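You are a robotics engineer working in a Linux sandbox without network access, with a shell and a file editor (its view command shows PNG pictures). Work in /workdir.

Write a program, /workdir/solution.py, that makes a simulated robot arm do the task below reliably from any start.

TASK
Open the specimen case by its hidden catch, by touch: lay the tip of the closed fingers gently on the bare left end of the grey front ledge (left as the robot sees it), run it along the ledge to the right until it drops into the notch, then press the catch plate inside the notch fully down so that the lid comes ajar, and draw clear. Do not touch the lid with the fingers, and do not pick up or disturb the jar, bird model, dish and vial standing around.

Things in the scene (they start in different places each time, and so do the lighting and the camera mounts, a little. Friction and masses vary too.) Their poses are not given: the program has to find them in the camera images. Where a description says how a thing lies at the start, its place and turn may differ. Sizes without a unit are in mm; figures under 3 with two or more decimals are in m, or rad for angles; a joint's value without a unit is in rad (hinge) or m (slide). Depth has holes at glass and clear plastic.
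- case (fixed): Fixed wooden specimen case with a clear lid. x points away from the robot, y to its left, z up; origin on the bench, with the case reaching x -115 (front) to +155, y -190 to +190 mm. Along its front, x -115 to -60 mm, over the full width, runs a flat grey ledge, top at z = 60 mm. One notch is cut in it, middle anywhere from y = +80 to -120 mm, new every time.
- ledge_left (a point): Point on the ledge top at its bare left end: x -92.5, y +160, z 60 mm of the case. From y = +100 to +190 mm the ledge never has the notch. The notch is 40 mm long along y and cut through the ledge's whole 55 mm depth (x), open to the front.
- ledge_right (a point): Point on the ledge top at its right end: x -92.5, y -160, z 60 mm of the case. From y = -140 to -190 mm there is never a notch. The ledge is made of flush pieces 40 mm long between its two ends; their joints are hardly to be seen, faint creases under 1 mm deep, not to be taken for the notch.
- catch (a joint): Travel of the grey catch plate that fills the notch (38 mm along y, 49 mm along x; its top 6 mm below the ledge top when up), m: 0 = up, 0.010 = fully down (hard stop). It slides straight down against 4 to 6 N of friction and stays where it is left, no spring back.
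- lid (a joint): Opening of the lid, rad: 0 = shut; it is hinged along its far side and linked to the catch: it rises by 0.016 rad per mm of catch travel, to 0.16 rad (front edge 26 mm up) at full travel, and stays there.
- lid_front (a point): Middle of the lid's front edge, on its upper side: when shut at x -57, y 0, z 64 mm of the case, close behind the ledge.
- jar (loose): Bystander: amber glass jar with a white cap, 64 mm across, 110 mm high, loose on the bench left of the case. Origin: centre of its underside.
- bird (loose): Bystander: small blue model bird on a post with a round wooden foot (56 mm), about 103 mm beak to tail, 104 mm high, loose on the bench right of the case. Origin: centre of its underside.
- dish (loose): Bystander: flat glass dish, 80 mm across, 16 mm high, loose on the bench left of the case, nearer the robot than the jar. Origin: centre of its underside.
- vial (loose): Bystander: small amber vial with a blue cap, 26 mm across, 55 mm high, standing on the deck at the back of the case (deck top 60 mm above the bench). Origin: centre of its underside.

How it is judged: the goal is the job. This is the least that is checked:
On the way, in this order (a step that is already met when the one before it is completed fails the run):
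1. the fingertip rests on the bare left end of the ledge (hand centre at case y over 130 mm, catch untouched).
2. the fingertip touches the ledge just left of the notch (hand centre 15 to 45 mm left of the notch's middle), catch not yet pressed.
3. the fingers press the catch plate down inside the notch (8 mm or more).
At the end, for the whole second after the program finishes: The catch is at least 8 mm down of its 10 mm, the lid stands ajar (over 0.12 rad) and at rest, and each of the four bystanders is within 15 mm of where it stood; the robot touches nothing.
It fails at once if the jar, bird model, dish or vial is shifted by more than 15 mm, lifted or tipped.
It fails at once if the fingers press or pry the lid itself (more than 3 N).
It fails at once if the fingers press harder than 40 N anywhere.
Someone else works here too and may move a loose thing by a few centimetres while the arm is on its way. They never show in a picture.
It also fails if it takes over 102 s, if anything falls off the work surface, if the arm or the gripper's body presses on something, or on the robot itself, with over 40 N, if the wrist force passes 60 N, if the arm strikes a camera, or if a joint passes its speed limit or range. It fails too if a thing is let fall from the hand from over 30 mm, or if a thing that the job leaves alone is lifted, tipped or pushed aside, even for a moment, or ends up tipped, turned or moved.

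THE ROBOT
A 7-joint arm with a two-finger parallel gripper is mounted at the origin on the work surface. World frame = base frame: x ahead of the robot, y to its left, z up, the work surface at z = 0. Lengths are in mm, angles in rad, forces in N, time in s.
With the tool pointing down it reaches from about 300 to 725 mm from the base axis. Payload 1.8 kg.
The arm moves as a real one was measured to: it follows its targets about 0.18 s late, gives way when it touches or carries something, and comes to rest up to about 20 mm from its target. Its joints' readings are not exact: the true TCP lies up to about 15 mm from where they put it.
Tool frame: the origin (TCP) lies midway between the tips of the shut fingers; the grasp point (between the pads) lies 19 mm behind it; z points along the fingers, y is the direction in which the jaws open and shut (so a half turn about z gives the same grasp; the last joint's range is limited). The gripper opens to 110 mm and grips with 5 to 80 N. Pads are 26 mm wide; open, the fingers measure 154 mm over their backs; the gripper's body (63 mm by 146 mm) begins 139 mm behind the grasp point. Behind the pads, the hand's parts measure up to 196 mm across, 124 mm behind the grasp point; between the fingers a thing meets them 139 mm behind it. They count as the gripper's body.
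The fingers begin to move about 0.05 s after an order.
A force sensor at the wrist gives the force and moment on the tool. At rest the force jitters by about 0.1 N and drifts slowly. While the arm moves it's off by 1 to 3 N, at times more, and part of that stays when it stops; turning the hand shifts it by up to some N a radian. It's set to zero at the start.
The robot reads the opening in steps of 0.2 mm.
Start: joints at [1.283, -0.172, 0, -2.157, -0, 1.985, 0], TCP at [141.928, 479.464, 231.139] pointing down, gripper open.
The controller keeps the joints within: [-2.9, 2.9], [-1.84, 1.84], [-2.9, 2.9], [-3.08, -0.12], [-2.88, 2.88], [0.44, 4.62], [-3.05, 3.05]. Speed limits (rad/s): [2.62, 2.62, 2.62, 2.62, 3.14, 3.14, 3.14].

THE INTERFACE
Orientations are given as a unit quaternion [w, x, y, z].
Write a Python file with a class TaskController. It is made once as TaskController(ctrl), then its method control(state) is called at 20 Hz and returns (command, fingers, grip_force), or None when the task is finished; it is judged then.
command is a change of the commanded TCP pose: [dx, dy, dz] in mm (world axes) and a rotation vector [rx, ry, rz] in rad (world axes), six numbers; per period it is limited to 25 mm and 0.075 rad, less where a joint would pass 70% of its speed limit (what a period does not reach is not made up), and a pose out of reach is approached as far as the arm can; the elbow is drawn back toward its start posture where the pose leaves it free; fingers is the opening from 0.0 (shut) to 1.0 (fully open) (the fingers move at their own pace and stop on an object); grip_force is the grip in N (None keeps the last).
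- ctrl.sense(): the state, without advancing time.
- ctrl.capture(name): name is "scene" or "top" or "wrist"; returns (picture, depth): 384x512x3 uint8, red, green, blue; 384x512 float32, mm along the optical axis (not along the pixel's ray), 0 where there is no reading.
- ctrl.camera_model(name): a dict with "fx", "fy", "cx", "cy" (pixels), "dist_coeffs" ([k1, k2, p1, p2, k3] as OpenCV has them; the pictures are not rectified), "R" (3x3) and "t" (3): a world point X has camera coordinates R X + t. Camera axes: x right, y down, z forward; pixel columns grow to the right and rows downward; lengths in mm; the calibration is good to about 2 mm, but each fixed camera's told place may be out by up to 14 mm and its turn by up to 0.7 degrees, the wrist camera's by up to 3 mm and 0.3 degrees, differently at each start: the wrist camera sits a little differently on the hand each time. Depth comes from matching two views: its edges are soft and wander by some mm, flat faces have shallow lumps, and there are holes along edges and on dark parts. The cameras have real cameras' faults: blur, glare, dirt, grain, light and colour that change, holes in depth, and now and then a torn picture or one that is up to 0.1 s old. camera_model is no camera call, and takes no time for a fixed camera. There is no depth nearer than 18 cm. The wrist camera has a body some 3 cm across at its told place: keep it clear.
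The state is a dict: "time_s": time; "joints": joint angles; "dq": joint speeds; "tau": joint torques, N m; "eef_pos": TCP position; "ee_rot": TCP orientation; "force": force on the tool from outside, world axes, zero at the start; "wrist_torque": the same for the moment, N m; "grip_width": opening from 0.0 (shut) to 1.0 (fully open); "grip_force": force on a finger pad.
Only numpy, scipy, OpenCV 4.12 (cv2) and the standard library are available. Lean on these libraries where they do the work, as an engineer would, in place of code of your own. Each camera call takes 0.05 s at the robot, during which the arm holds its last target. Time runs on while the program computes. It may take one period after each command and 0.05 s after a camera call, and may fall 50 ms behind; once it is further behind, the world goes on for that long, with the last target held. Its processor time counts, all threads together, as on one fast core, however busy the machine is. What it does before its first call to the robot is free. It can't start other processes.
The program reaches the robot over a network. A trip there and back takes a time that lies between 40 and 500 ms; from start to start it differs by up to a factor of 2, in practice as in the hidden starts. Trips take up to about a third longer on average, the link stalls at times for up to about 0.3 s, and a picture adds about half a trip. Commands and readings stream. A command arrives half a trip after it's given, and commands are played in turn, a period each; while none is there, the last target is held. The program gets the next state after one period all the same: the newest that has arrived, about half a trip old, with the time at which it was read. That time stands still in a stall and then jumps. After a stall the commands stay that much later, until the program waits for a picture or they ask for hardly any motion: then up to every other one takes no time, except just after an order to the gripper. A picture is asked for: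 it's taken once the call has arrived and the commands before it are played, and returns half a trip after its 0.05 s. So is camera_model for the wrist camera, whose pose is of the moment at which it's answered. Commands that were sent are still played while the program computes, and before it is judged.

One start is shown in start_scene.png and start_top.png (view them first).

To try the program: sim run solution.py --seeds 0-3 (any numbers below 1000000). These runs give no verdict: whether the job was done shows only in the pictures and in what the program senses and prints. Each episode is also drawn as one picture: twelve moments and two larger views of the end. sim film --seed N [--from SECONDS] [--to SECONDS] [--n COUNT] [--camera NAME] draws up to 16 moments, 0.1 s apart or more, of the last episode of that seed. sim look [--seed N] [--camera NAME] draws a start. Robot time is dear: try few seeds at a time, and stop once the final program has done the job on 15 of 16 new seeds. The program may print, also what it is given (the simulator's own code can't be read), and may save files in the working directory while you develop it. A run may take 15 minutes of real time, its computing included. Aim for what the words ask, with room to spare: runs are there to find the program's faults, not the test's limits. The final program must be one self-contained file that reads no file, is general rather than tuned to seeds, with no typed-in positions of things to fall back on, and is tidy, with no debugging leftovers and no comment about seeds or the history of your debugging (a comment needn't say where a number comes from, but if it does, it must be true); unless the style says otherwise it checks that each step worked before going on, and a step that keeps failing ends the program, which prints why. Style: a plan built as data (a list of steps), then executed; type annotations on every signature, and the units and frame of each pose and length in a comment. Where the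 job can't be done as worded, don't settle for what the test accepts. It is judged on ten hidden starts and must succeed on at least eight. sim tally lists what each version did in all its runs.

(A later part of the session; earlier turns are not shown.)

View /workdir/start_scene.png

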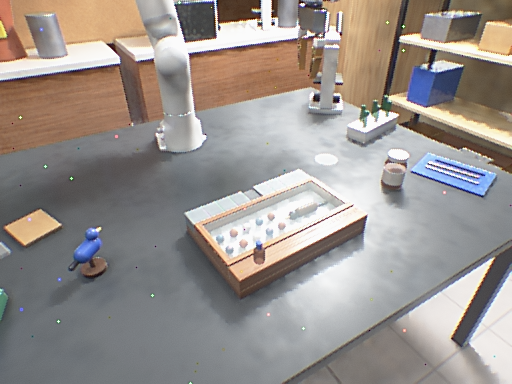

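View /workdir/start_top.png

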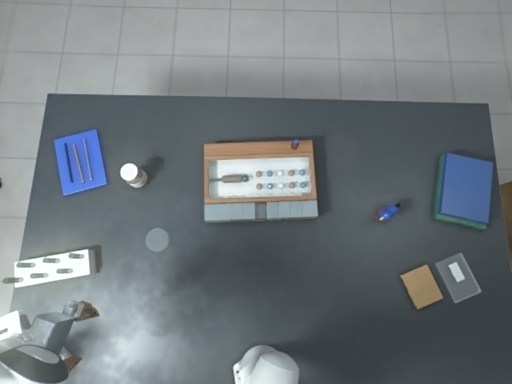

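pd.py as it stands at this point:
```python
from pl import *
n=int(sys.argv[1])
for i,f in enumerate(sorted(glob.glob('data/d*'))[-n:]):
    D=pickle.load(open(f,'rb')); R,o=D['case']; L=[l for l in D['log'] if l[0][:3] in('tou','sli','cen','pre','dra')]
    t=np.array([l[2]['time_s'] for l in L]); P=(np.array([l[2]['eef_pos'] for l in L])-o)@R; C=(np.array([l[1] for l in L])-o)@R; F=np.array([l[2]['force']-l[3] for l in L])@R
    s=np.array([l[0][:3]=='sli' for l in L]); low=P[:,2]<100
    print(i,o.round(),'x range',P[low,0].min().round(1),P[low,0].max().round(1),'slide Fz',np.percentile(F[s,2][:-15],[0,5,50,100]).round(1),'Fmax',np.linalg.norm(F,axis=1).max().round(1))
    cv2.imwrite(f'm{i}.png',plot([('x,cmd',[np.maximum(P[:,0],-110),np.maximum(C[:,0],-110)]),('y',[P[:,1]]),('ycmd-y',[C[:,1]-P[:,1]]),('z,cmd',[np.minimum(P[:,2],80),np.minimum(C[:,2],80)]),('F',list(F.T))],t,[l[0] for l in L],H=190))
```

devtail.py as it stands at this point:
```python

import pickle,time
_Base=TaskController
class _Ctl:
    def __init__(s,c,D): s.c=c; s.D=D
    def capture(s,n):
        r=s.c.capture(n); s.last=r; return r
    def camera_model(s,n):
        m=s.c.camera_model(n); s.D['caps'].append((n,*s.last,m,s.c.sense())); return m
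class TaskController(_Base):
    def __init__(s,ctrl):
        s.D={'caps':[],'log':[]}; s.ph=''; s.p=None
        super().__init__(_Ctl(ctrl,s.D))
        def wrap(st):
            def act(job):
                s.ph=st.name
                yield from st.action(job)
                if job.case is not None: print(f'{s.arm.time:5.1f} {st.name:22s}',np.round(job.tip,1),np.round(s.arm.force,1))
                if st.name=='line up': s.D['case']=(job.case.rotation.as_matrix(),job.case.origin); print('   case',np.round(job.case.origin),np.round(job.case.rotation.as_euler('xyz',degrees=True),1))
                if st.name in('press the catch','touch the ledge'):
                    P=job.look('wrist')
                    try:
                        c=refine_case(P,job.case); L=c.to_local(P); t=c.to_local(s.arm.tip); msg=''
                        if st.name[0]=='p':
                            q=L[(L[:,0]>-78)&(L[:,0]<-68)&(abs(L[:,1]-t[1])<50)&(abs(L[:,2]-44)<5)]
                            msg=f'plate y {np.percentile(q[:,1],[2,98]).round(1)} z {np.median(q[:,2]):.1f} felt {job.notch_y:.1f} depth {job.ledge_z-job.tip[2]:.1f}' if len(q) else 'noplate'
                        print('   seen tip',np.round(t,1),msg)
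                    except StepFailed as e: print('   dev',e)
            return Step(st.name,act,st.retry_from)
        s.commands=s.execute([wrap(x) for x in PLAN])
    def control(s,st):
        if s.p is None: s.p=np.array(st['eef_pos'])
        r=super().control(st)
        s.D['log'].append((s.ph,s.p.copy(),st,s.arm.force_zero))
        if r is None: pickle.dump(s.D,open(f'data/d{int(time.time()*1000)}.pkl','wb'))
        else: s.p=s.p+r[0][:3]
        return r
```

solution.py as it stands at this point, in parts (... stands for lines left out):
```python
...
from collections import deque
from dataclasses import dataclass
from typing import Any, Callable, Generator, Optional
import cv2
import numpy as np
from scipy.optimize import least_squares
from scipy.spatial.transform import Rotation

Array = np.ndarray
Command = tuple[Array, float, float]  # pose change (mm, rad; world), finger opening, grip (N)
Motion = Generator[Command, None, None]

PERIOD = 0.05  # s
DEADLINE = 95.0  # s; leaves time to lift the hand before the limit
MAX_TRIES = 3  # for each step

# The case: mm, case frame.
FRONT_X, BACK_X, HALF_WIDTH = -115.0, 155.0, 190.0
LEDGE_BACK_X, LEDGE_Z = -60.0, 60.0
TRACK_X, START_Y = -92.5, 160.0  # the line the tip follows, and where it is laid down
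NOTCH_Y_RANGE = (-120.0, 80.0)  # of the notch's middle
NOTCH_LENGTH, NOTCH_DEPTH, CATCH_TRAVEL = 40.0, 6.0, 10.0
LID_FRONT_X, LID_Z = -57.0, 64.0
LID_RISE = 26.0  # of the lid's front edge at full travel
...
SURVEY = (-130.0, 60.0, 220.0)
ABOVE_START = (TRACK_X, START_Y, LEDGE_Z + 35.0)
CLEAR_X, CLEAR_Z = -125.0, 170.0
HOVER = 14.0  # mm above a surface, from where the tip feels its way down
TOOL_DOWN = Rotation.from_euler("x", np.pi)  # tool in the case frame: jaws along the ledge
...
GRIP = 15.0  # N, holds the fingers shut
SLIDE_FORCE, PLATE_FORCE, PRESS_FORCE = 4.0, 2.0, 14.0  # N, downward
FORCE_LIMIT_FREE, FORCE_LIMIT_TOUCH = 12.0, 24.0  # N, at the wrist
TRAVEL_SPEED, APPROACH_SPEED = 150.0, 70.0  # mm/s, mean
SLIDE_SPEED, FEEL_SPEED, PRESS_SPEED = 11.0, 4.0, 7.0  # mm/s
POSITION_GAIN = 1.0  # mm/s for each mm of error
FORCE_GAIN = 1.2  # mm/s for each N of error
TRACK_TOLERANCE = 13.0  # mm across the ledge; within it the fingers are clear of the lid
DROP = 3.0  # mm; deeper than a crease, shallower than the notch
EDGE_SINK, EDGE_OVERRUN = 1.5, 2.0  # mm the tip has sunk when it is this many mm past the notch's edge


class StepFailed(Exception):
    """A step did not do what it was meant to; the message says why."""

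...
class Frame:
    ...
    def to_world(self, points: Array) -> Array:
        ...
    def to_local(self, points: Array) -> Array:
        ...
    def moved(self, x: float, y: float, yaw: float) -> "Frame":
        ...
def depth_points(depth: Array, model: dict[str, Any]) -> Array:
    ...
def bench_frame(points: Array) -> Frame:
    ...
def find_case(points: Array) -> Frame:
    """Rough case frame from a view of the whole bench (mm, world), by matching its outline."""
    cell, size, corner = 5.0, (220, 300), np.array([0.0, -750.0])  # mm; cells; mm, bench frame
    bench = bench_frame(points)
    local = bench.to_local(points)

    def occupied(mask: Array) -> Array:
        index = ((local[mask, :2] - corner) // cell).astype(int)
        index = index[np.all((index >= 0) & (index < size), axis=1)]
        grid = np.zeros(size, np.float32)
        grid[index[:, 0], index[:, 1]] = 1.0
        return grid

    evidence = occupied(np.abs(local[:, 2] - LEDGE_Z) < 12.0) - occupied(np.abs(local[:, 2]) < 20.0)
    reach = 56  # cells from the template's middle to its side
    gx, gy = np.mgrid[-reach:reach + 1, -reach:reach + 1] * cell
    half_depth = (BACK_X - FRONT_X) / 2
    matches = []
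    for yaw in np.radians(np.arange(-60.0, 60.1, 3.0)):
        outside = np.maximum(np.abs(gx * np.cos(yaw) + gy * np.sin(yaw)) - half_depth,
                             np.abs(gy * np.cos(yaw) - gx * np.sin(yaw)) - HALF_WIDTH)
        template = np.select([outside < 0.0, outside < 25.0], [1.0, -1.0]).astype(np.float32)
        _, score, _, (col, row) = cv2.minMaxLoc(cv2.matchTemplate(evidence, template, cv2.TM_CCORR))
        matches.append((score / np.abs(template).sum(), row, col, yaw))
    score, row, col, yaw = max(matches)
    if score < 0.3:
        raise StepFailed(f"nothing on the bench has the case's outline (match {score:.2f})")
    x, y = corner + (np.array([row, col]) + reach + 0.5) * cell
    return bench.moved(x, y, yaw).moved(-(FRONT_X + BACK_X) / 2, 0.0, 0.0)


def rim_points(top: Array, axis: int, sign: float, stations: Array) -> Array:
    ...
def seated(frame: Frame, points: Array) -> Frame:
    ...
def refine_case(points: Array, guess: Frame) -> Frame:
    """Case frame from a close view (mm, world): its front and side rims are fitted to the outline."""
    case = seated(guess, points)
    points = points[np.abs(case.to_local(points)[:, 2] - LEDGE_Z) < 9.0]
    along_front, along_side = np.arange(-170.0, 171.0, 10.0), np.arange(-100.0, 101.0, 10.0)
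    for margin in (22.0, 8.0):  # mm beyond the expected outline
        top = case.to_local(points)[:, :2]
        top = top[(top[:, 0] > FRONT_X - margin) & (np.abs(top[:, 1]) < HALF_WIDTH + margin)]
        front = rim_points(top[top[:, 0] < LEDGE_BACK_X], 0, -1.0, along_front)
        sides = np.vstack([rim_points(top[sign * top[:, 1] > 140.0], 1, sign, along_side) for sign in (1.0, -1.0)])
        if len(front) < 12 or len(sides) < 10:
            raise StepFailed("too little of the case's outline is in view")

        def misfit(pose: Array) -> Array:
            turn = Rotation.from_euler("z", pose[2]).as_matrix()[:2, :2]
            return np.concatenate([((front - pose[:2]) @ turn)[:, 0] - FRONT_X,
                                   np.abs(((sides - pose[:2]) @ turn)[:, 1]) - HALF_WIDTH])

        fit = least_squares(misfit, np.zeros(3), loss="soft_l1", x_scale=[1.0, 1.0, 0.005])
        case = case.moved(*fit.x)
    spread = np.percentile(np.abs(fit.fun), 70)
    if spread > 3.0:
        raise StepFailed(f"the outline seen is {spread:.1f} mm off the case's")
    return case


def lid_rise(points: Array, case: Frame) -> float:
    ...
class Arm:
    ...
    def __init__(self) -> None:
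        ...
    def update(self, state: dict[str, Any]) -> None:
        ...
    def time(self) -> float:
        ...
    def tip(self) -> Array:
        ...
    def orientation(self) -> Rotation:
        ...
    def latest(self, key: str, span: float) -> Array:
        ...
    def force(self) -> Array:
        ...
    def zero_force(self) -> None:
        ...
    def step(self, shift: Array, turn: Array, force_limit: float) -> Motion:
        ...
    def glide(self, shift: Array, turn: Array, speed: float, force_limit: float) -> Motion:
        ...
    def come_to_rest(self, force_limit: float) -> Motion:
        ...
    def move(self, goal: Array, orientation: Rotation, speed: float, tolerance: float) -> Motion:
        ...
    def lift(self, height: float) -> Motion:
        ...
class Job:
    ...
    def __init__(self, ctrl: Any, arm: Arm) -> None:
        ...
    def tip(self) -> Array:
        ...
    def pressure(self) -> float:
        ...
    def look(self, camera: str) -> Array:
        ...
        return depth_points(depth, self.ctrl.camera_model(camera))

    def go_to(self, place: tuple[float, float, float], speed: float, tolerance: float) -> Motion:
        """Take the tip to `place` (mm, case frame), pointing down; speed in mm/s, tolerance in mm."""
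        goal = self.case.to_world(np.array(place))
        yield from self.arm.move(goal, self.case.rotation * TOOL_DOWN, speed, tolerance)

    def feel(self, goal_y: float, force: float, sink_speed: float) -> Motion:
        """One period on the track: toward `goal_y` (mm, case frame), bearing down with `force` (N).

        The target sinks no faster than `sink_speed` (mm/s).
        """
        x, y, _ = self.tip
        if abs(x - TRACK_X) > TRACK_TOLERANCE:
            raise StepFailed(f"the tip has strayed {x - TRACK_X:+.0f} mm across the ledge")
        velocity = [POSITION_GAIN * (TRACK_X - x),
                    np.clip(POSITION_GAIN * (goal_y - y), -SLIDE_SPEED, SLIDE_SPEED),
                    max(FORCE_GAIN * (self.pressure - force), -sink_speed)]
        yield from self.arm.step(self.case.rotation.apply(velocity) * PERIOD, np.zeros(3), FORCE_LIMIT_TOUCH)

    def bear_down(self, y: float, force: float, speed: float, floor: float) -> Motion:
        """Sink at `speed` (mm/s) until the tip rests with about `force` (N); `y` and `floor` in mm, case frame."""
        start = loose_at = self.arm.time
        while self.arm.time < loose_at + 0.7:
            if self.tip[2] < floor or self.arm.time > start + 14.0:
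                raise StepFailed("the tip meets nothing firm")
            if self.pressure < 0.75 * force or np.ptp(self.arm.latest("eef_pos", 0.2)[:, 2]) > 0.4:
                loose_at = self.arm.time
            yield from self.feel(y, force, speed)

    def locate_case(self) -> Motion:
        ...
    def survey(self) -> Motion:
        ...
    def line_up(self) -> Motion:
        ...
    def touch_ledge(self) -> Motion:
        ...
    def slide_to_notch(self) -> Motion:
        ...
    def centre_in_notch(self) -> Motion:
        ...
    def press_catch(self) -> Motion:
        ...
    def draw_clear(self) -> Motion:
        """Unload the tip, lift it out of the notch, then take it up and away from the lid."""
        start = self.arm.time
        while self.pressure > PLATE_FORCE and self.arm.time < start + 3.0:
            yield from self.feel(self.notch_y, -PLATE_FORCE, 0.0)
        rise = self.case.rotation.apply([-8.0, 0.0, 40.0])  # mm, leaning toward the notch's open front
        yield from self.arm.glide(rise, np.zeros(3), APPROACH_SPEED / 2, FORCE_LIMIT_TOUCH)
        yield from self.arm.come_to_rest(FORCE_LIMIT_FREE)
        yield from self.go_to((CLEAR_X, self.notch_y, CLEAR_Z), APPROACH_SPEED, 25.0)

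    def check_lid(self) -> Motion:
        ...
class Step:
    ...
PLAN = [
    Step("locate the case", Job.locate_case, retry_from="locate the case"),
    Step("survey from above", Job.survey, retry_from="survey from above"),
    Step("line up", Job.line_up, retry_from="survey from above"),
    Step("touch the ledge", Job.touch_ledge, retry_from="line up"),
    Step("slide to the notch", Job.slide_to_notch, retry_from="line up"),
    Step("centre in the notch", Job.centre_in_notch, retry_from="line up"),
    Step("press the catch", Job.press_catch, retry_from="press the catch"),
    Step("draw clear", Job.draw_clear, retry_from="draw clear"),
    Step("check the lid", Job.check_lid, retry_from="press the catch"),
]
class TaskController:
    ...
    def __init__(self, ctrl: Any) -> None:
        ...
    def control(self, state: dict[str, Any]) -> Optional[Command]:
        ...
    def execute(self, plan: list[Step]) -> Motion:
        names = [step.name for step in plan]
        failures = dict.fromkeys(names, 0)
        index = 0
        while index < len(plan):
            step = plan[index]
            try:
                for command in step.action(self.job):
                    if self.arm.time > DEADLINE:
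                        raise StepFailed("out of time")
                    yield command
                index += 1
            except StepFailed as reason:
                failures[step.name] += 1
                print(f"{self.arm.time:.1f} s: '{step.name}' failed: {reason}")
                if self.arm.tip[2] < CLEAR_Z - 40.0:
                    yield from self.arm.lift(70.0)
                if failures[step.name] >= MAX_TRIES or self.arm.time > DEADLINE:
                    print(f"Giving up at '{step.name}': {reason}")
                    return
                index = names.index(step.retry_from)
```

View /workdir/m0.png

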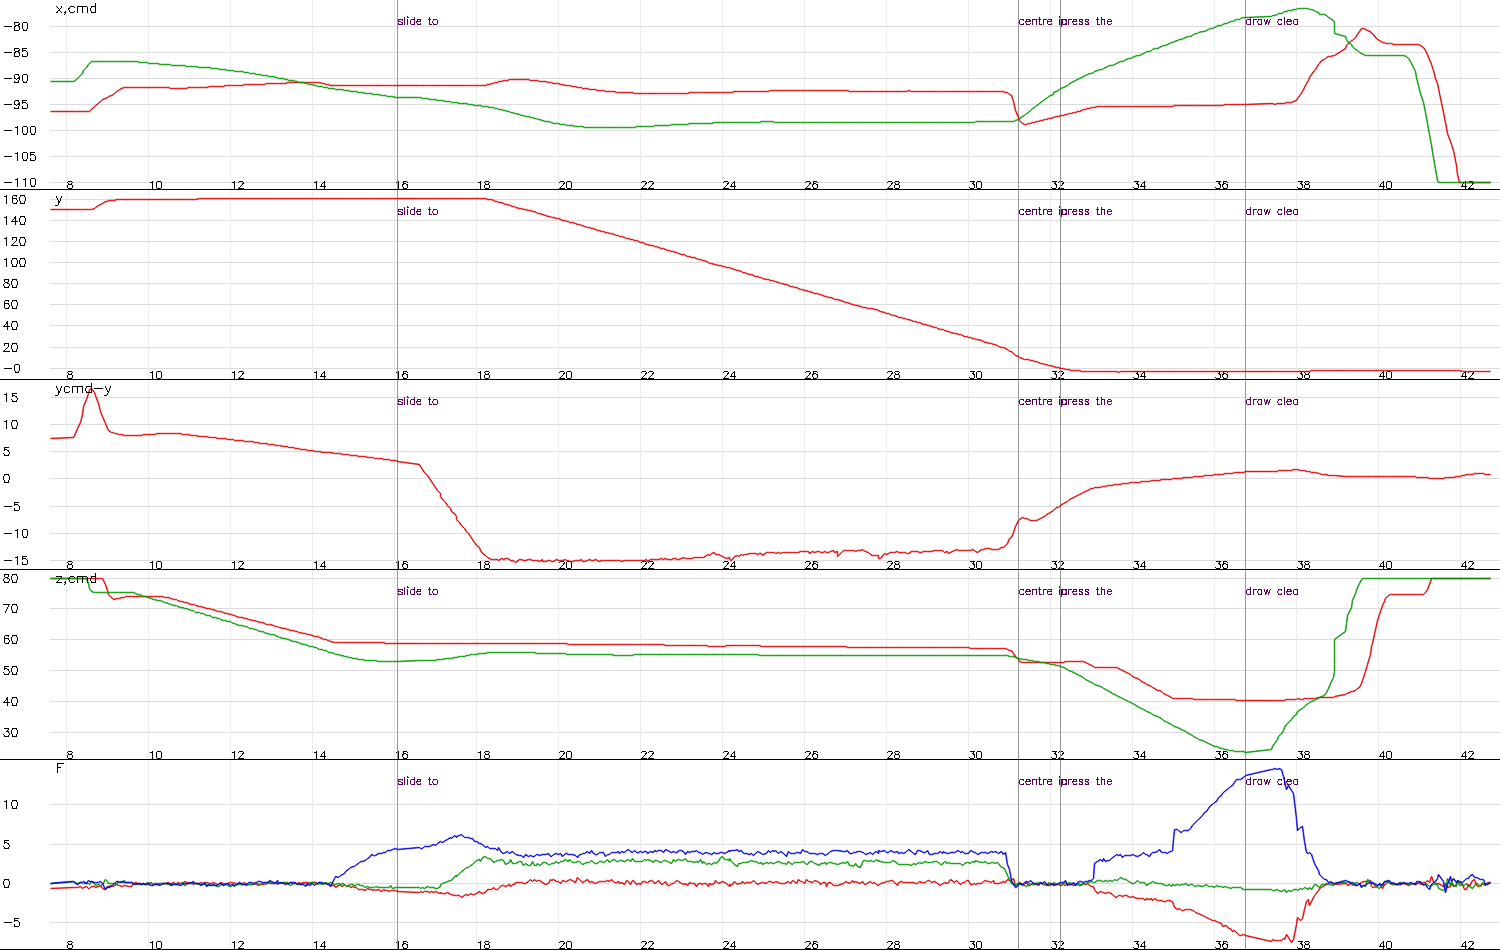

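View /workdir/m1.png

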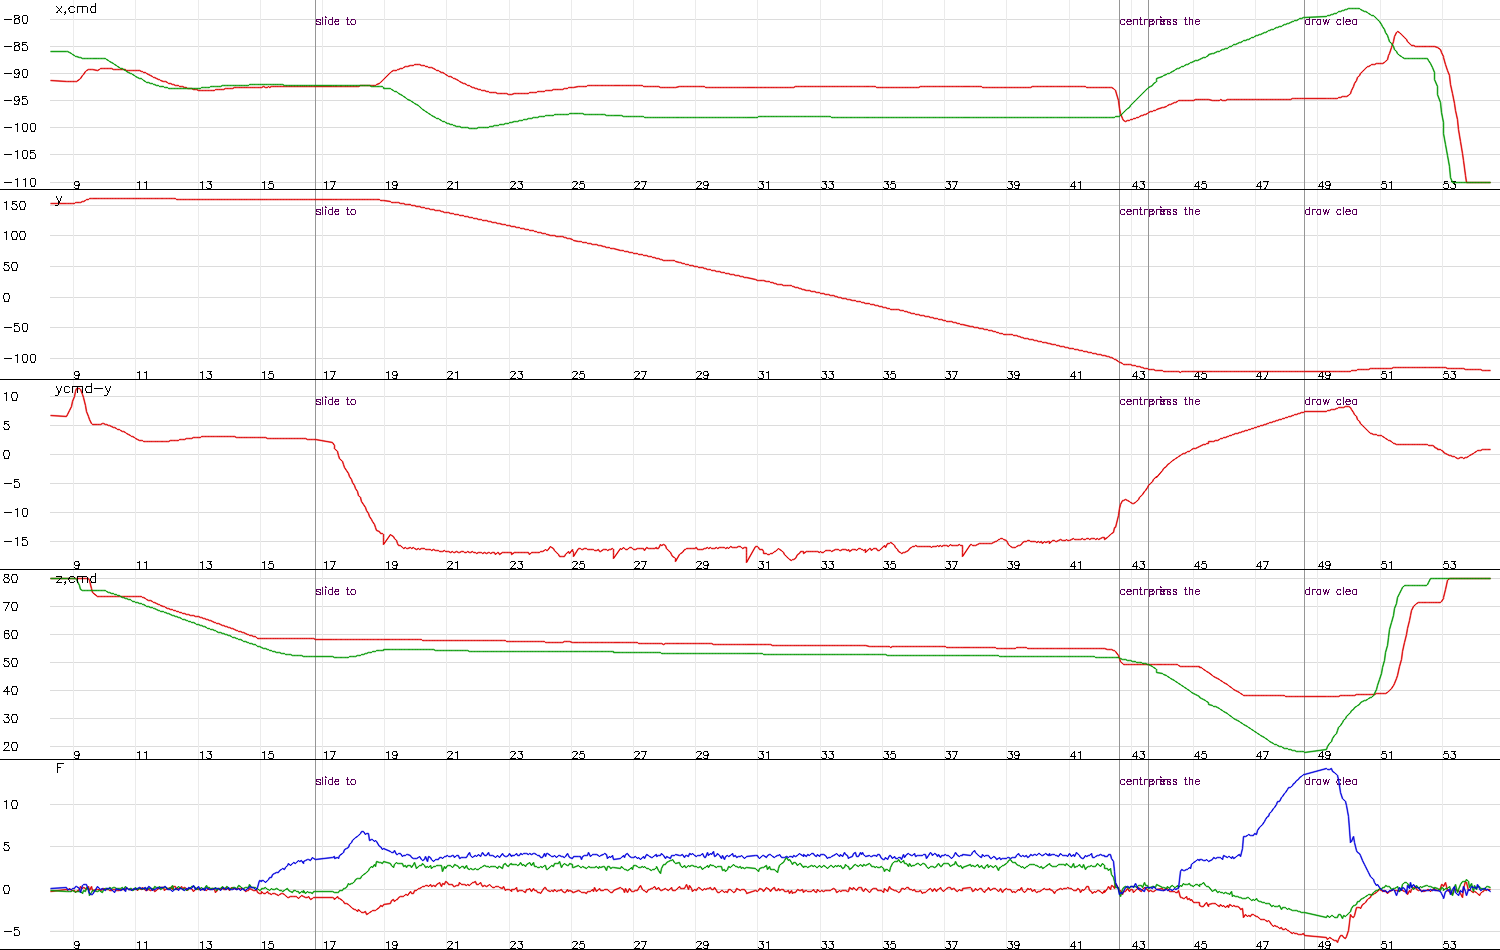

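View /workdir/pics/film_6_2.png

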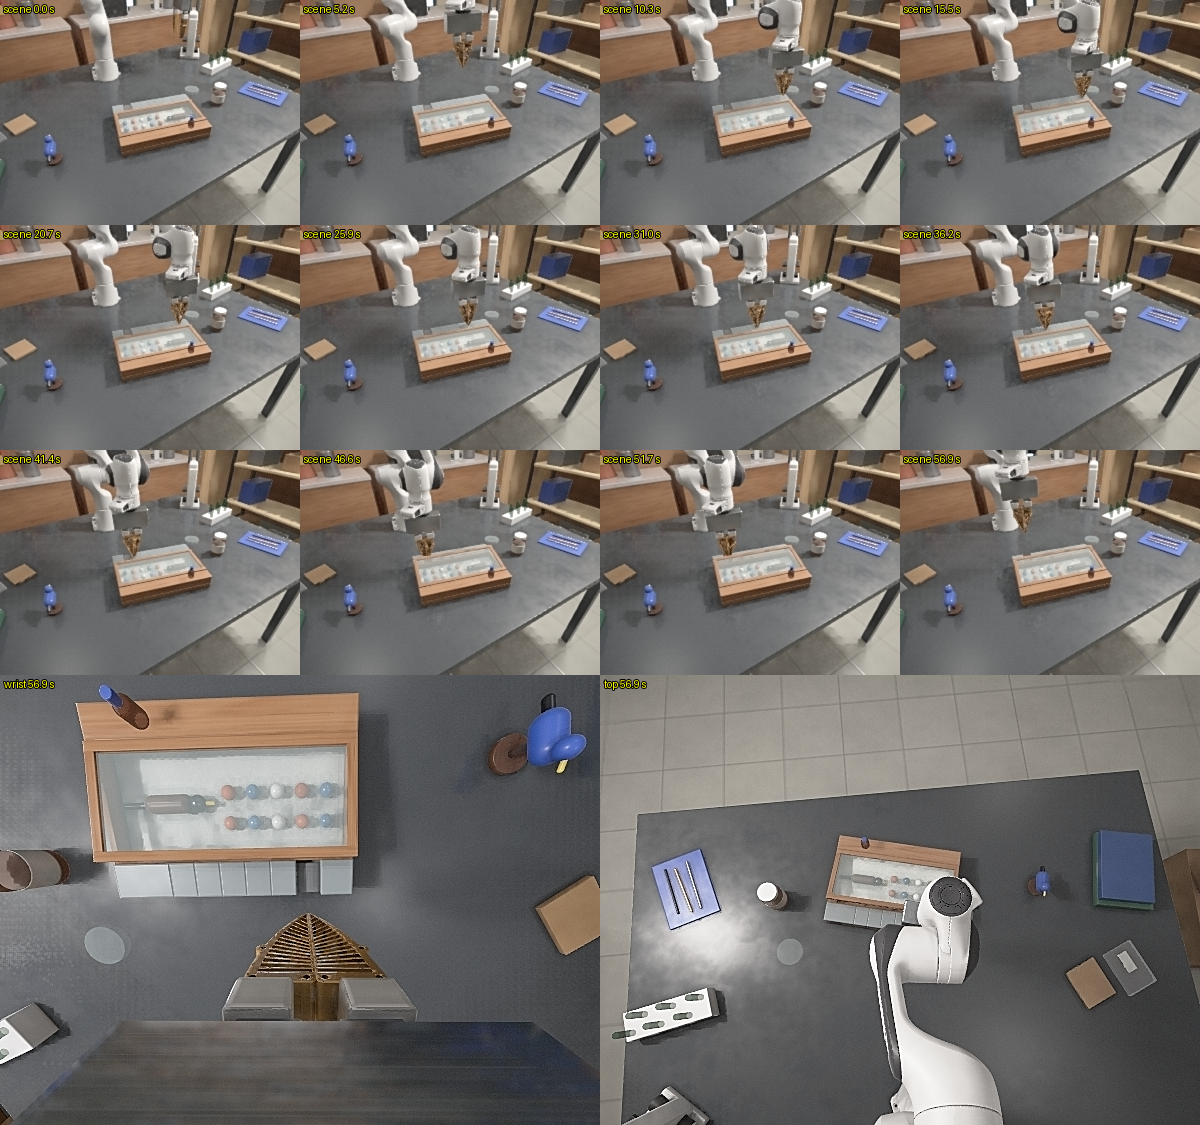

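```bash
cd /workdir; python3 - <<'E'
a=open('solution.py').read()
def rep(x,y):
    global a
    assert a.count(x)==1,x
    a=a.replace(x,y)
rep('''    def feel(self, goal_y: float, force: float, sink_speed: float) -> Motion:''','''    def feel(self, goal_y: float, force: float, sink_speed: float, slack: float = 0.0) -> Motion:''')
rep('''        The target sinks no faster than `sink_speed` (mm/s).
''','''        The target sinks no faster than `sink_speed` (mm/s).  Sideways errors within `slack` (mm) are
        left alone: correcting a tip that friction holds only winds the arm up, to spring when it lifts.
''')
rep('''        velocity = [POSITION_GAIN * (TRACK_X - x),
                    np.clip(POSITION_GAIN * (goal_y - y), -SLIDE_SPEED, SLIDE_SPEED),
                    max(FORCE_GAIN * (self.pressure - force), -sink_speed)]
''','''        error = np.array([TRACK_X - x, goal_y - y])
        sideways = np.clip(POSITION_GAIN * (error - np.clip(error, -slack, slack)), -SLIDE_SPEED, SLIDE_SPEED)
        velocity = np.append(sideways, max(FORCE_GAIN * (self.pressure - force), -sink_speed))
''')
rep("yield from self.feel(y, force, speed)","yield from self.feel(y, force, speed, SLACK)")
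rep("self.feel(self.notch_y, -PLATE_FORCE, 0.0)","self.feel(self.notch_y, -PLATE_FORCE, 0.0, SLACK)")
rep("DROP = 3.0","SLACK = 4.0  # mm sideways, allowed to a tip that is not sliding\nDROP = 3.0")
rep("[-8.0, 0.0, 40.0]","[-15.0, 0.0, 40.0]")
open('solution.py','w').write(a)
d=open('devtail.py').read()
i=d.index("                    try:"); j=d.index("            return Step")
d=d[:i]+'''                    try:
                        c=seated(job.case,P); L=c.to_local(P); t=c.to_local(s.arm.tip)
                        top=L[(abs(L[:,2]-60)<5)&(L[:,0]<-65)&(L[:,0]>-140)&(abs(L[:,1])<190)][:,:2]
                        fr=rim_points(top,0,-1.0,np.arange(-170.,171,10)); k=np.polyfit(fr[:,1],fr[:,0],1)
                        msg=f'seen tip x {t[0]-np.polyval(k,t[1])-115:.1f} z {t[2]:.1f}'
                        if st.name[0]=='p':
                            q=L[(L[:,0]>t[0]+13)&(L[:,0]<t[0]+24)&(abs(L[:,1]-t[1])<50)&(abs(L[:,2]-44)<4)]
                            msg+=f' plate y rel tip {(np.percentile(q[:,1],[2,98])-t[1]).round(1)} z {np.median(q[:,2]):.1f} depth {job.ledge_z-job.tip[2]:.1f}' if len(q) else 'noplate'
                        print('   ',msg)
                    except Exception as e: print('   dev',e)
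'''+d[j:]
open('devtail.py','w').write(d)
E
cat solution.py devtail.py > dev.py; sim run dev.py --seeds 5-8; python3 pd.py 4
```

```text
seed 5: ran (61.33 s, 0.23 s of it while the program computed)
  peaks (forces smoothed over 0.04 s; joint_speed as a share of its limit): {'wrist_N': 14.78, 'joint_speed': 0.12}
  printed:
      0.0 locate the case        [-496.2  249.   231.9] [0. 0. 0.]
      4.3 survey from above      [-143.6   67.5  209.2] [ 0.2 -0.1 -0. ]
      8.3 line up                [-90.5 155.4  96. ] [ 0.3 -0.  -0.2]
       case [606. 146.   9.] [-0.4 -1.5 -7.3]
     19.4 touch the ledge        [-93.7 160.1  59.3] [-1.1 -0.5  3.6]
        seen tip x -110.1 z 59.5
     45.4 slide to the notch     [ -96.7 -107.    52.3] [ 0.1 -0.1  0.2]
     46.3 centre in the notch    [ -96.1 -117.2   50.8] [-0.2  0.3  0.7]
     51.7 press the catch        [ -94.8 -121.9   39.7] [-4.4  0.8 13.4]
        seen tip x -113.4 z 43.1 plate y rel tip [-16.9  21. ] z 44.0 depth 17.0
     58.6 draw clear             [-129.3 -121.8  168.3] [-0.3  0.  -0.1]
    Done: notch felt at y -119 mm, the lid's front rail is 25 mm up.
     59.3 check the lid          [-129.4 -121.5  168.3] [-0.3 -0.1 -0.1]
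seed 6: ran (52.22 s, 0.23 s of it while the program computed)
  peaks (forces smoothed over 0.04 s; joint_speed as a share of its limit): {'wrist_N': 15.35, 'joint_speed': 0.16}
  printed:
      0.0 locate the case        [-412.   402.5  232.6] [0. 0. 0.]
      4.7 survey from above      [-148.6   59.8  210.6] [ 0.  -0.4  0. ]
      8.6 line up                [-89.5 150.4  95.6] [ 0.2 -0.2  0.2]
       case [546.  50.  11.] [-0.4 -1.2 -4.3]
     17.9 touch the ledge        [-88.4 163.2  56.3] [-1.  -0.4  4.1]
        seen tip x -105.8 z 56.4
     37.0 slide to the notch     [-96.2 -25.6  51.3] [-0.2  0.3  0.2]
     38.1 centre in the notch    [-96.9 -38.3  49. ] [0.  0.3 0. ]
     43.0 press the catch        [-94.8 -42.2  37.8] [-4.8  1.2 13.4]
        seen tip x -99.4 z 39.9 plate y rel tip [-16.6  19.8] z 44.0 depth 16.9
     49.6 draw clear             [-129.   -43.5  167.8] [ 0.1  0.3 -0.3]
    Done: notch felt at y -40 mm, the lid's front rail is 25 mm up.
     50.2 check the lid          [-129.   -43.5  167.8] [-0.   0.3 -0.4]
seed 7: ran (55.11 s, 0.23 s of it while the program computed)
  peaks (forces smoothed over 0.04 s; joint_speed as a share of its limit): {'wrist_N': 15.2, 'joint_speed': 0.16}
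  printed:
      0.0 locate the case        [-486.8  427.4  232.7] [0. 0. 0.]
      4.7 survey from above      [-148.6   63.7  211. ] [-0.1 -0.1  0. ]
      8.4 line up                [-90.4 151.8  95.1] [-0.2 -0.4 -0.2]
       case [569. -28.  10.] [-0.7 -1.1 -9.2]
     17.3 touch the ledge        [-88.5 163.6  57.6] [-1.3 -0.4  3.9]
        seen tip x -104.7 z 57.6
     40.0 slide to the notch     [-97.8 -68.7  50.8] [-0.3 -0.5  0.1]
     41.1 centre in the notch    [-97.4 -80.1  50.3] [ 0.1 -0.1 -0. ]
     46.0 press the catch        [-96.  -82.9  37.6] [-4.9  1.8 13.4]
        seen tip x -104.2 z 41.1 plate y rel tip [-16.7  20.1] z 44.0 depth 17.1
     52.6 draw clear             [-129.5  -82.4  168.1] [-0.1 -0.2 -0.1]
    Done: notch felt at y -82 mm, the lid's front rail is 25 mm up.
     53.1 check the lid          [-129.5  -82.4  168.1] [-0.2 -0.3 -0.2]
seed 8: ran (44.41 s, 0.23 s of it while the program computed)
  peaks (forces smoothed over 0.04 s; joint_speed as a share of its limit): {'wrist_N': 14.86, 'joint_speed': 0.16}
  printed:
      0.0 locate the case        [-333.9  487.8  223.3] [0. 0. 0.]
      4.5 survey from above      [-142.5   63.8  218.4] [-0.1  0.5 -0. ]
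      8.2 line up                [-90.7 148.1  94.7] [-0.3  0.5  0.2]
       case [557.  49.  10.] [-1.  -1.   9.8]
     18.6 touch the ledge        [-92.6 160.9  58.3] [-1.1 -0.4  3.6]
        seen tip x -107.3 z 58.3
     30.0 slide to the notch     [-97.3  53.9  53.2] [-0.3 -0.4  0.3]
     31.0 centre in the notch    [-97.9  42.7  52. ] [-0.2 -0.1 -0.1]
     35.9 press the catch        [-96.   39.3  39.5] [-5.3  0.1 13.3]
        seen tip x -101.1 z 41.7 plate y rel tip [-16.8  20. ] z 44.0 depth 17.3
     42.0 draw clear             [-129.5   38.1  168. ] [-0.1 -0.  -0.1]
    Done: notch felt at y 40 mm, the lid's front rail is 25 mm up.
     42.5 check the lid          [-129.5   38.1  168. ] [-0.2 -0.1 -0. ]
seed 5 drawn, picture: /workdir/pics/film_10_5.png
seed 6 drawn, picture: /workdir/pics/film_10_6.png
seed 7 drawn, picture: /workdir/pics/film_10_7.png
seed 8 drawn, picture: /workdir/pics/film_10_8.png
4 run
0 [557.  49.  10.] x range -107.3 -87.6 slide Fz [3.4 3.6 4.1 5.5] Fmax 15.1
1 [546.  50.  11.] x range -108.0 -87.7 slide Fz [3.4 3.6 4.  7.3] Fmax 15.3
2 [569. -28.  10.] x range -106.7 -87.7 slide Fz [3.2 3.6 4.  7.4] Fmax 15.2
3 [606. 146.   9.] x range -107.5 -88.0 slide Fz [3.1 3.6 4.  6.8] Fmax 15.1
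```

```bash
cd /workdir; cat > t2.py <<'E'
from solution import *
import pickle,glob,sys
out=[]
for f in sorted(glob.glob('data/d*'))[-6:]:
    D=pickle.load(open(f,'rb')); case=Frame(Rotation.from_matrix(D['case'][0]),D['case'][1]); r=[];row=[]
    for n,im,d,m,st in D['caps'][3:5]:
        P=depth_points(d,m); c=seated(case,P); L=c.to_local(P); t=c.to_local(st['eef_pos'])
        top=L[(abs(L[:,2]-60)<5)&(L[:,0]<-65)&(L[:,0]>-140)&(abs(L[:,1])<190)][:,:2]
        fr=rim_points(top,0,-1.0,np.arange(-170.,171,10)); fr=fr[abs(fr[:,1]-t[1])>90]
        r.append((round(t[0]-np.median(fr[:,0])-115,1),len(fr))); row.append(cv2.resize(im[130:270,170:350,::-1],None,fx=1.7,fy=1.7))
    out.append(np.vstack(row)); print(r)
cv2.imwrite('m.png',np.hstack(out))
E
python3 t2.py
```

View /workdir/m.png

View /workdir/m1.png

```text
[(np.float64(-90.9), 23), (np.float64(-90.3), 18)]
[(np.float64(-92.1), 24), (np.float64(-87.2), 21)]
[(np.float64(-92.4), 24), (np.float64(-93.3), 17)]
[(np.float64(-88.8), 24), (np.float64(-87.7), 17)]
[(np.float64(-88.5), 24), (np.float64(-88.3), 17)]
[(np.float64(-93.2), 21), (np.float64(-87.7), 21)]
```

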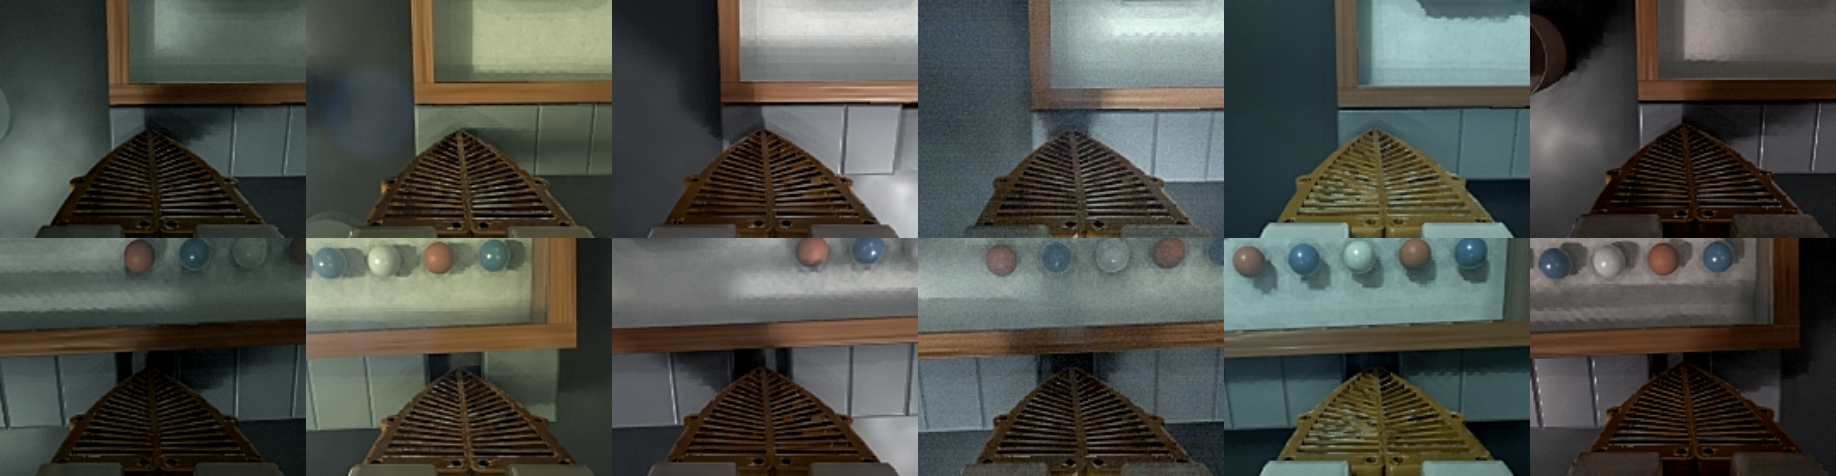

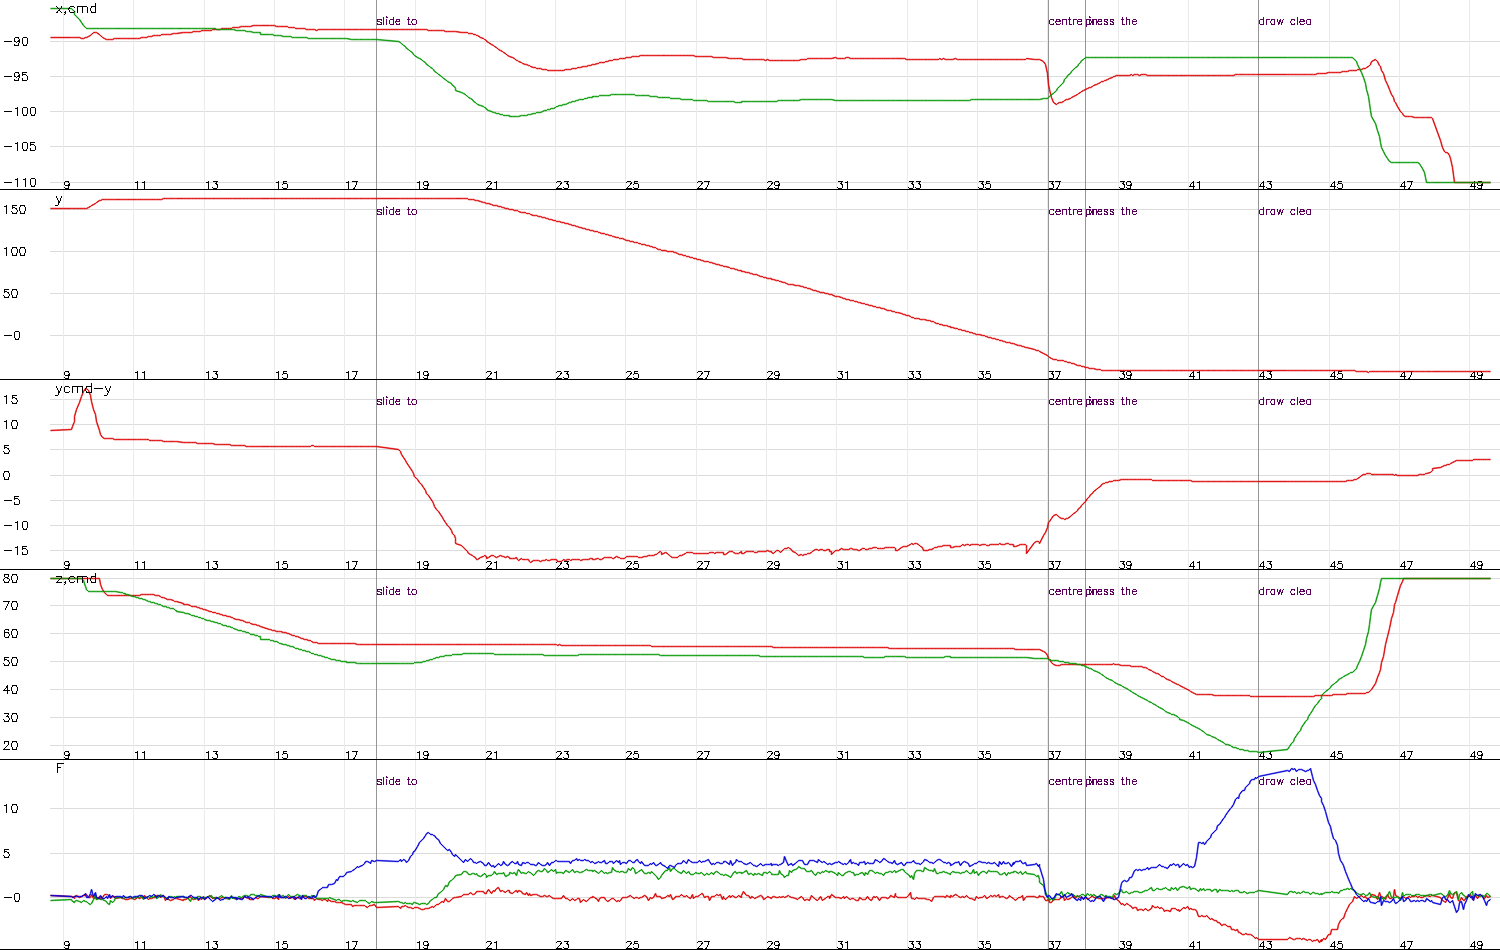

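```bash
cd /workdir; python3 - <<'E'
a=open('solution.py').read()
a=a.replace("self.arm.tip[2] < CLEAR_Z - 40.0","self.arm.tip[2] < SAFE_Z").replace("self.arm.lift(70.0)","self.arm.lift(RECOVERY_LIFT)")
a=a.replace("MAX_TRIES = 3  # for each step\n","MAX_TRIES = 3  # for each step\nSAFE_Z, RECOVERY_LIFT = 130.0, 70.0  # mm, world: a tip below SAFE_Z is lifted after a failed step\n")
open('solution.py','w').write(a)
b=a.replace("    if score < 0.3:","    print('score %.2f'%score,end=' ')\n    if score < 0.3:").replace("    if spread > 3.0:","    print('spread %.2f'%spread,len(front),len(sides),end=' ')\n    if spread > 3.0:")
exec(b)
import pickle,glob
for f in sorted(glob.glob('data/d*')):
    C=pickle.load(open(f,'rb'))['caps']; P=[depth_points(c[2],c[3]) for c in C]
    find_case(P[0]); g=find_case(P[1]); c=refine_case(P[1],g); c2=refine_case(P[2],c); s=np.array(ABOVE_START)
    print('coarse err',np.round(c.to_local(g.to_world(s))-s,1),'shift',np.round(c.to_local(c2.to_world(s))-s,1),'shut %.1f open %.1f'%(lid_rise(P[1],c2),lid_rise(P[-1],c2)))
E
cat > inj.py <<'E'

_seen=set()
def _once(name,orig,n):
    def act(job):
        for i,c in enumerate(orig(job)):
            if name not in _seen and i==n:
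                _seen.add(name); raise StepFailed('injected')
            yield c
    return act
PLAN[4]=Step(PLAN[4].name,_once('s',PLAN[4].action,70),PLAN[4].retry_from)
PLAN[6]=Step(PLAN[6].name,_once('p',PLAN[6].action,40),PLAN[6].retry_from)
E
cat solution.py inj.py > fault.py; sim run fault.py --seeds 8
```

```text
score 0.54 score 0.44 spread 1.19 35 42 spread 1.95 35 34 coarse err [-0.7  1.3  0. ] shift [0.2 5.6 1. ] shut 0.2 open 25.2
score 0.53 score 0.45 spread 1.74 35 42 spread 2.29 35 36 coarse err [0.3 7.2 0. ] shift [-1.7  5.1  0.7] shut -0.2 open 24.7
score 0.55 score 0.44 spread 1.59 35 42 spread 1.45 35 37 coarse err [-3.4  4.4  0. ] shift [-0.7  6.5  1.7] shut -0.0 open 25.1
score 0.54 score 0.44 spread 1.35 35 42 spread 2.11 35 38 coarse err [-7.9  1.9  0. ] shift [-0.6  5.3  0.5] shut -0.0 open 25.0
score 0.54 score 0.45 spread 1.49 35 42 spread 2.30 35 36 coarse err [-2.3  3.4  0. ] shift [-0.6  5.1  1. ] shut -0.0 open 24.8
score 0.54 score 0.44 spread 1.57 35 42 spread 2.14 35 35 coarse err [-9.8 -0.2  0. ] shift [-2.4  3.1  0.2] shut -0.2 open 24.9
seed 8: ran (69.48 s, 0.15 s of it while the program computed)
  peaks (forces smoothed over 0.04 s; joint_speed as a share of its limit): {'wrist_N': 14.42, 'joint_speed': 0.16}
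  printed:
    20.1 s: 'slide to the notch' failed: injected
    48.7 s: 'press the catch' failed: injected
    Done: notch felt at y 40 mm, the lid's front rail is 25 mm up.
seed 8 drawn, picture: /workdir/pics/film_11_8.png
1 run
```

```bash
cd /workdir; python3 - <<'E'
a=open('solution.py').read()
def rep(x,y):
    global a
    assert a.count(x)==1,x
    a=a.replace(x,y)
rep('''        if len(front) < 12 or''','''        # Where the fingers hide the rim, a strip ends well short of it.
        front = front[front[:, 0] < FRONT_X + margin]
        sides = sides[np.abs(sides[:, 1]) > HALF_WIDTH - margin]
        if len(front) < 12 or''')
rep("# mm beyond the expected outline","# mm either side of the expected outline")
rep("np.percentile(np.abs(fit.fun), 70)","np.median(np.abs(fit.fun))")
rep("score < 0.3:","score < 0.25:")
open('solution.py','w').write(a)
b=a.replace("    if score < 0.25:","    print('score %.2f'%score,end=' ')\n    if score < 0.25:").replace("    if spread > 3.0:","    print('spread %.2f'%spread,len(front),len(sides),end=' ')\n    if spread > 3.0:")
exec(b)
import pickle,glob
for f in sorted(glob.glob('data/d*')):
    C=pickle.load(open(f,'rb'))['caps']; P=[depth_points(c[2],c[3]) for c in C]
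    t=find_case(P[0]); g=find_case(P[1]); c=refine_case(P[1],g); c2=refine_case(P[2],c); s=np.array(ABOVE_START)
    print('shift',np.round(c.to_local(c2.to_world(s))-s,1),end=' nocase: ')
    L=t.to_local(P[0])
    try: find_case(P[0][(abs(L[:,0])>180)|(abs(L[:,1])>210)]); print()
    except StepFailed as e: print('rejected')
E
sim run solution.py --seeds 100-107
```

```text
score 0.54 score 0.44 spread 0.50 35 42 spread 0.78 30 31 shift [-1.3  5.   0.9] nocase: score 0.13 rejected
score 0.53 score 0.45 spread 1.12 35 42 spread 0.62 30 31 shift [-2.6  4.5  0.7] nocase: score 0.12 rejected
score 0.55 score 0.44 spread 0.90 35 42 spread 0.62 29 33 shift [-2.3  5.8  1.7] nocase: score 0.13 rejected
score 0.54 score 0.44 spread 0.79 35 42 spread 0.62 28 33 shift [-2.7  4.5  0.5] nocase: score 0.13 rejected
score 0.54 score 0.45 spread 0.85 35 42 spread 0.69 29 31 shift [-2.1  4.4  1. ] nocase: score 0.13 rejected
score 0.54 score 0.44 spread 0.60 35 42 spread 0.59 29 30 shift [-3.8  2.6  0.2] nocase: score 0.12 rejected
seed 100: ran (54.81 s, 0.17 s of it while the program computed)
  peaks (forces smoothed over 0.04 s; joint_speed as a share of its limit): {'wrist_N': 14.62, 'joint_speed': 0.16}
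  printed:
    Done: notch felt at y -80 mm, the lid's front rail is 25 mm up.
seed 101: ran (52.46 s, 0.17 s of it while the program computed)
  peaks (forces smoothed over 0.04 s; joint_speed as a share of its limit): {'wrist_N': 14.43, 'joint_speed': 0.17}
  printed:
    Done: notch felt at y -80 mm, the lid's front rail is 25 mm up.
seed 102: ran (44.2 s, 0.15 s of it while the program computed)
  peaks (forces smoothed over 0.04 s; joint_speed as a share of its limit): {'wrist_N': 13.73, 'joint_speed': 0.13}
  printed:
    Done: notch felt at y 41 mm, the lid's front rail is 25 mm up.
seed 103: ran (40.58 s, 0.17 s of it while the program computed)
  peaks (forces smoothed over 0.04 s; joint_speed as a share of its limit): {'wrist_N': 14.78, 'joint_speed': 0.16}
  printed:
    Done: notch felt at y 43 mm, the lid's front rail is 25 mm up.
seed 104: ran (40.9 s, 0.17 s of it while the program computed)
  peaks (forces smoothed over 0.04 s; joint_speed as a share of its limit): {'wrist_N': 13.84, 'joint_speed': 0.15}
  printed:
    Done: notch felt at y 82 mm, the lid's front rail is 25 mm up.
seed 105: ran (58.43 s, 0.18 s of it while the program computed)
  peaks (forces smoothed over 0.04 s; joint_speed as a share of its limit): {'wrist_N': 14.57, 'joint_speed': 0.14}
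  printed:
    Done: notch felt at y -121 mm, the lid's front rail is 25 mm up.
seed 106: ran (41.13 s, 0.18 s of it while the program computed)
  peaks (forces smoothed over 0.04 s; joint_speed as a share of its limit): {'wrist_N': 14.12, 'joint_speed': 0.16}
  printed:
    Done: notch felt at y 81 mm, the lid's front rail is 25 mm up.
seed 107: ran (40.33 s, 0.16 s of it while the program computed)
  peaks (forces smoothed over 0.04 s; joint_speed as a share of its limit): {'wrist_N': 14.9, 'joint_speed': 0.15}
  printed:
    Done: notch felt at y 83 mm, the lid's front rail is 25 mm up.
seed 100 drawn, picture: /workdir/pics/film_19_100.png
seed 101 drawn, picture: /workdir/pics/film_19_101.png
seed 102 drawn, picture: /workdir/pics/film_19_102.png
seed 103 drawn, picture: /workdir/pics/film_19_103.png
seed 104 drawn, picture: /workdir/pics/film_19_104.png
seed 105 drawn, picture: /workdir/pics/film_19_105.png
seed 106 drawn, picture: /workdir/pics/film_19_106.png
seed 107 drawn, picture: /workdir/pics/film_19_107.png
8 run
```

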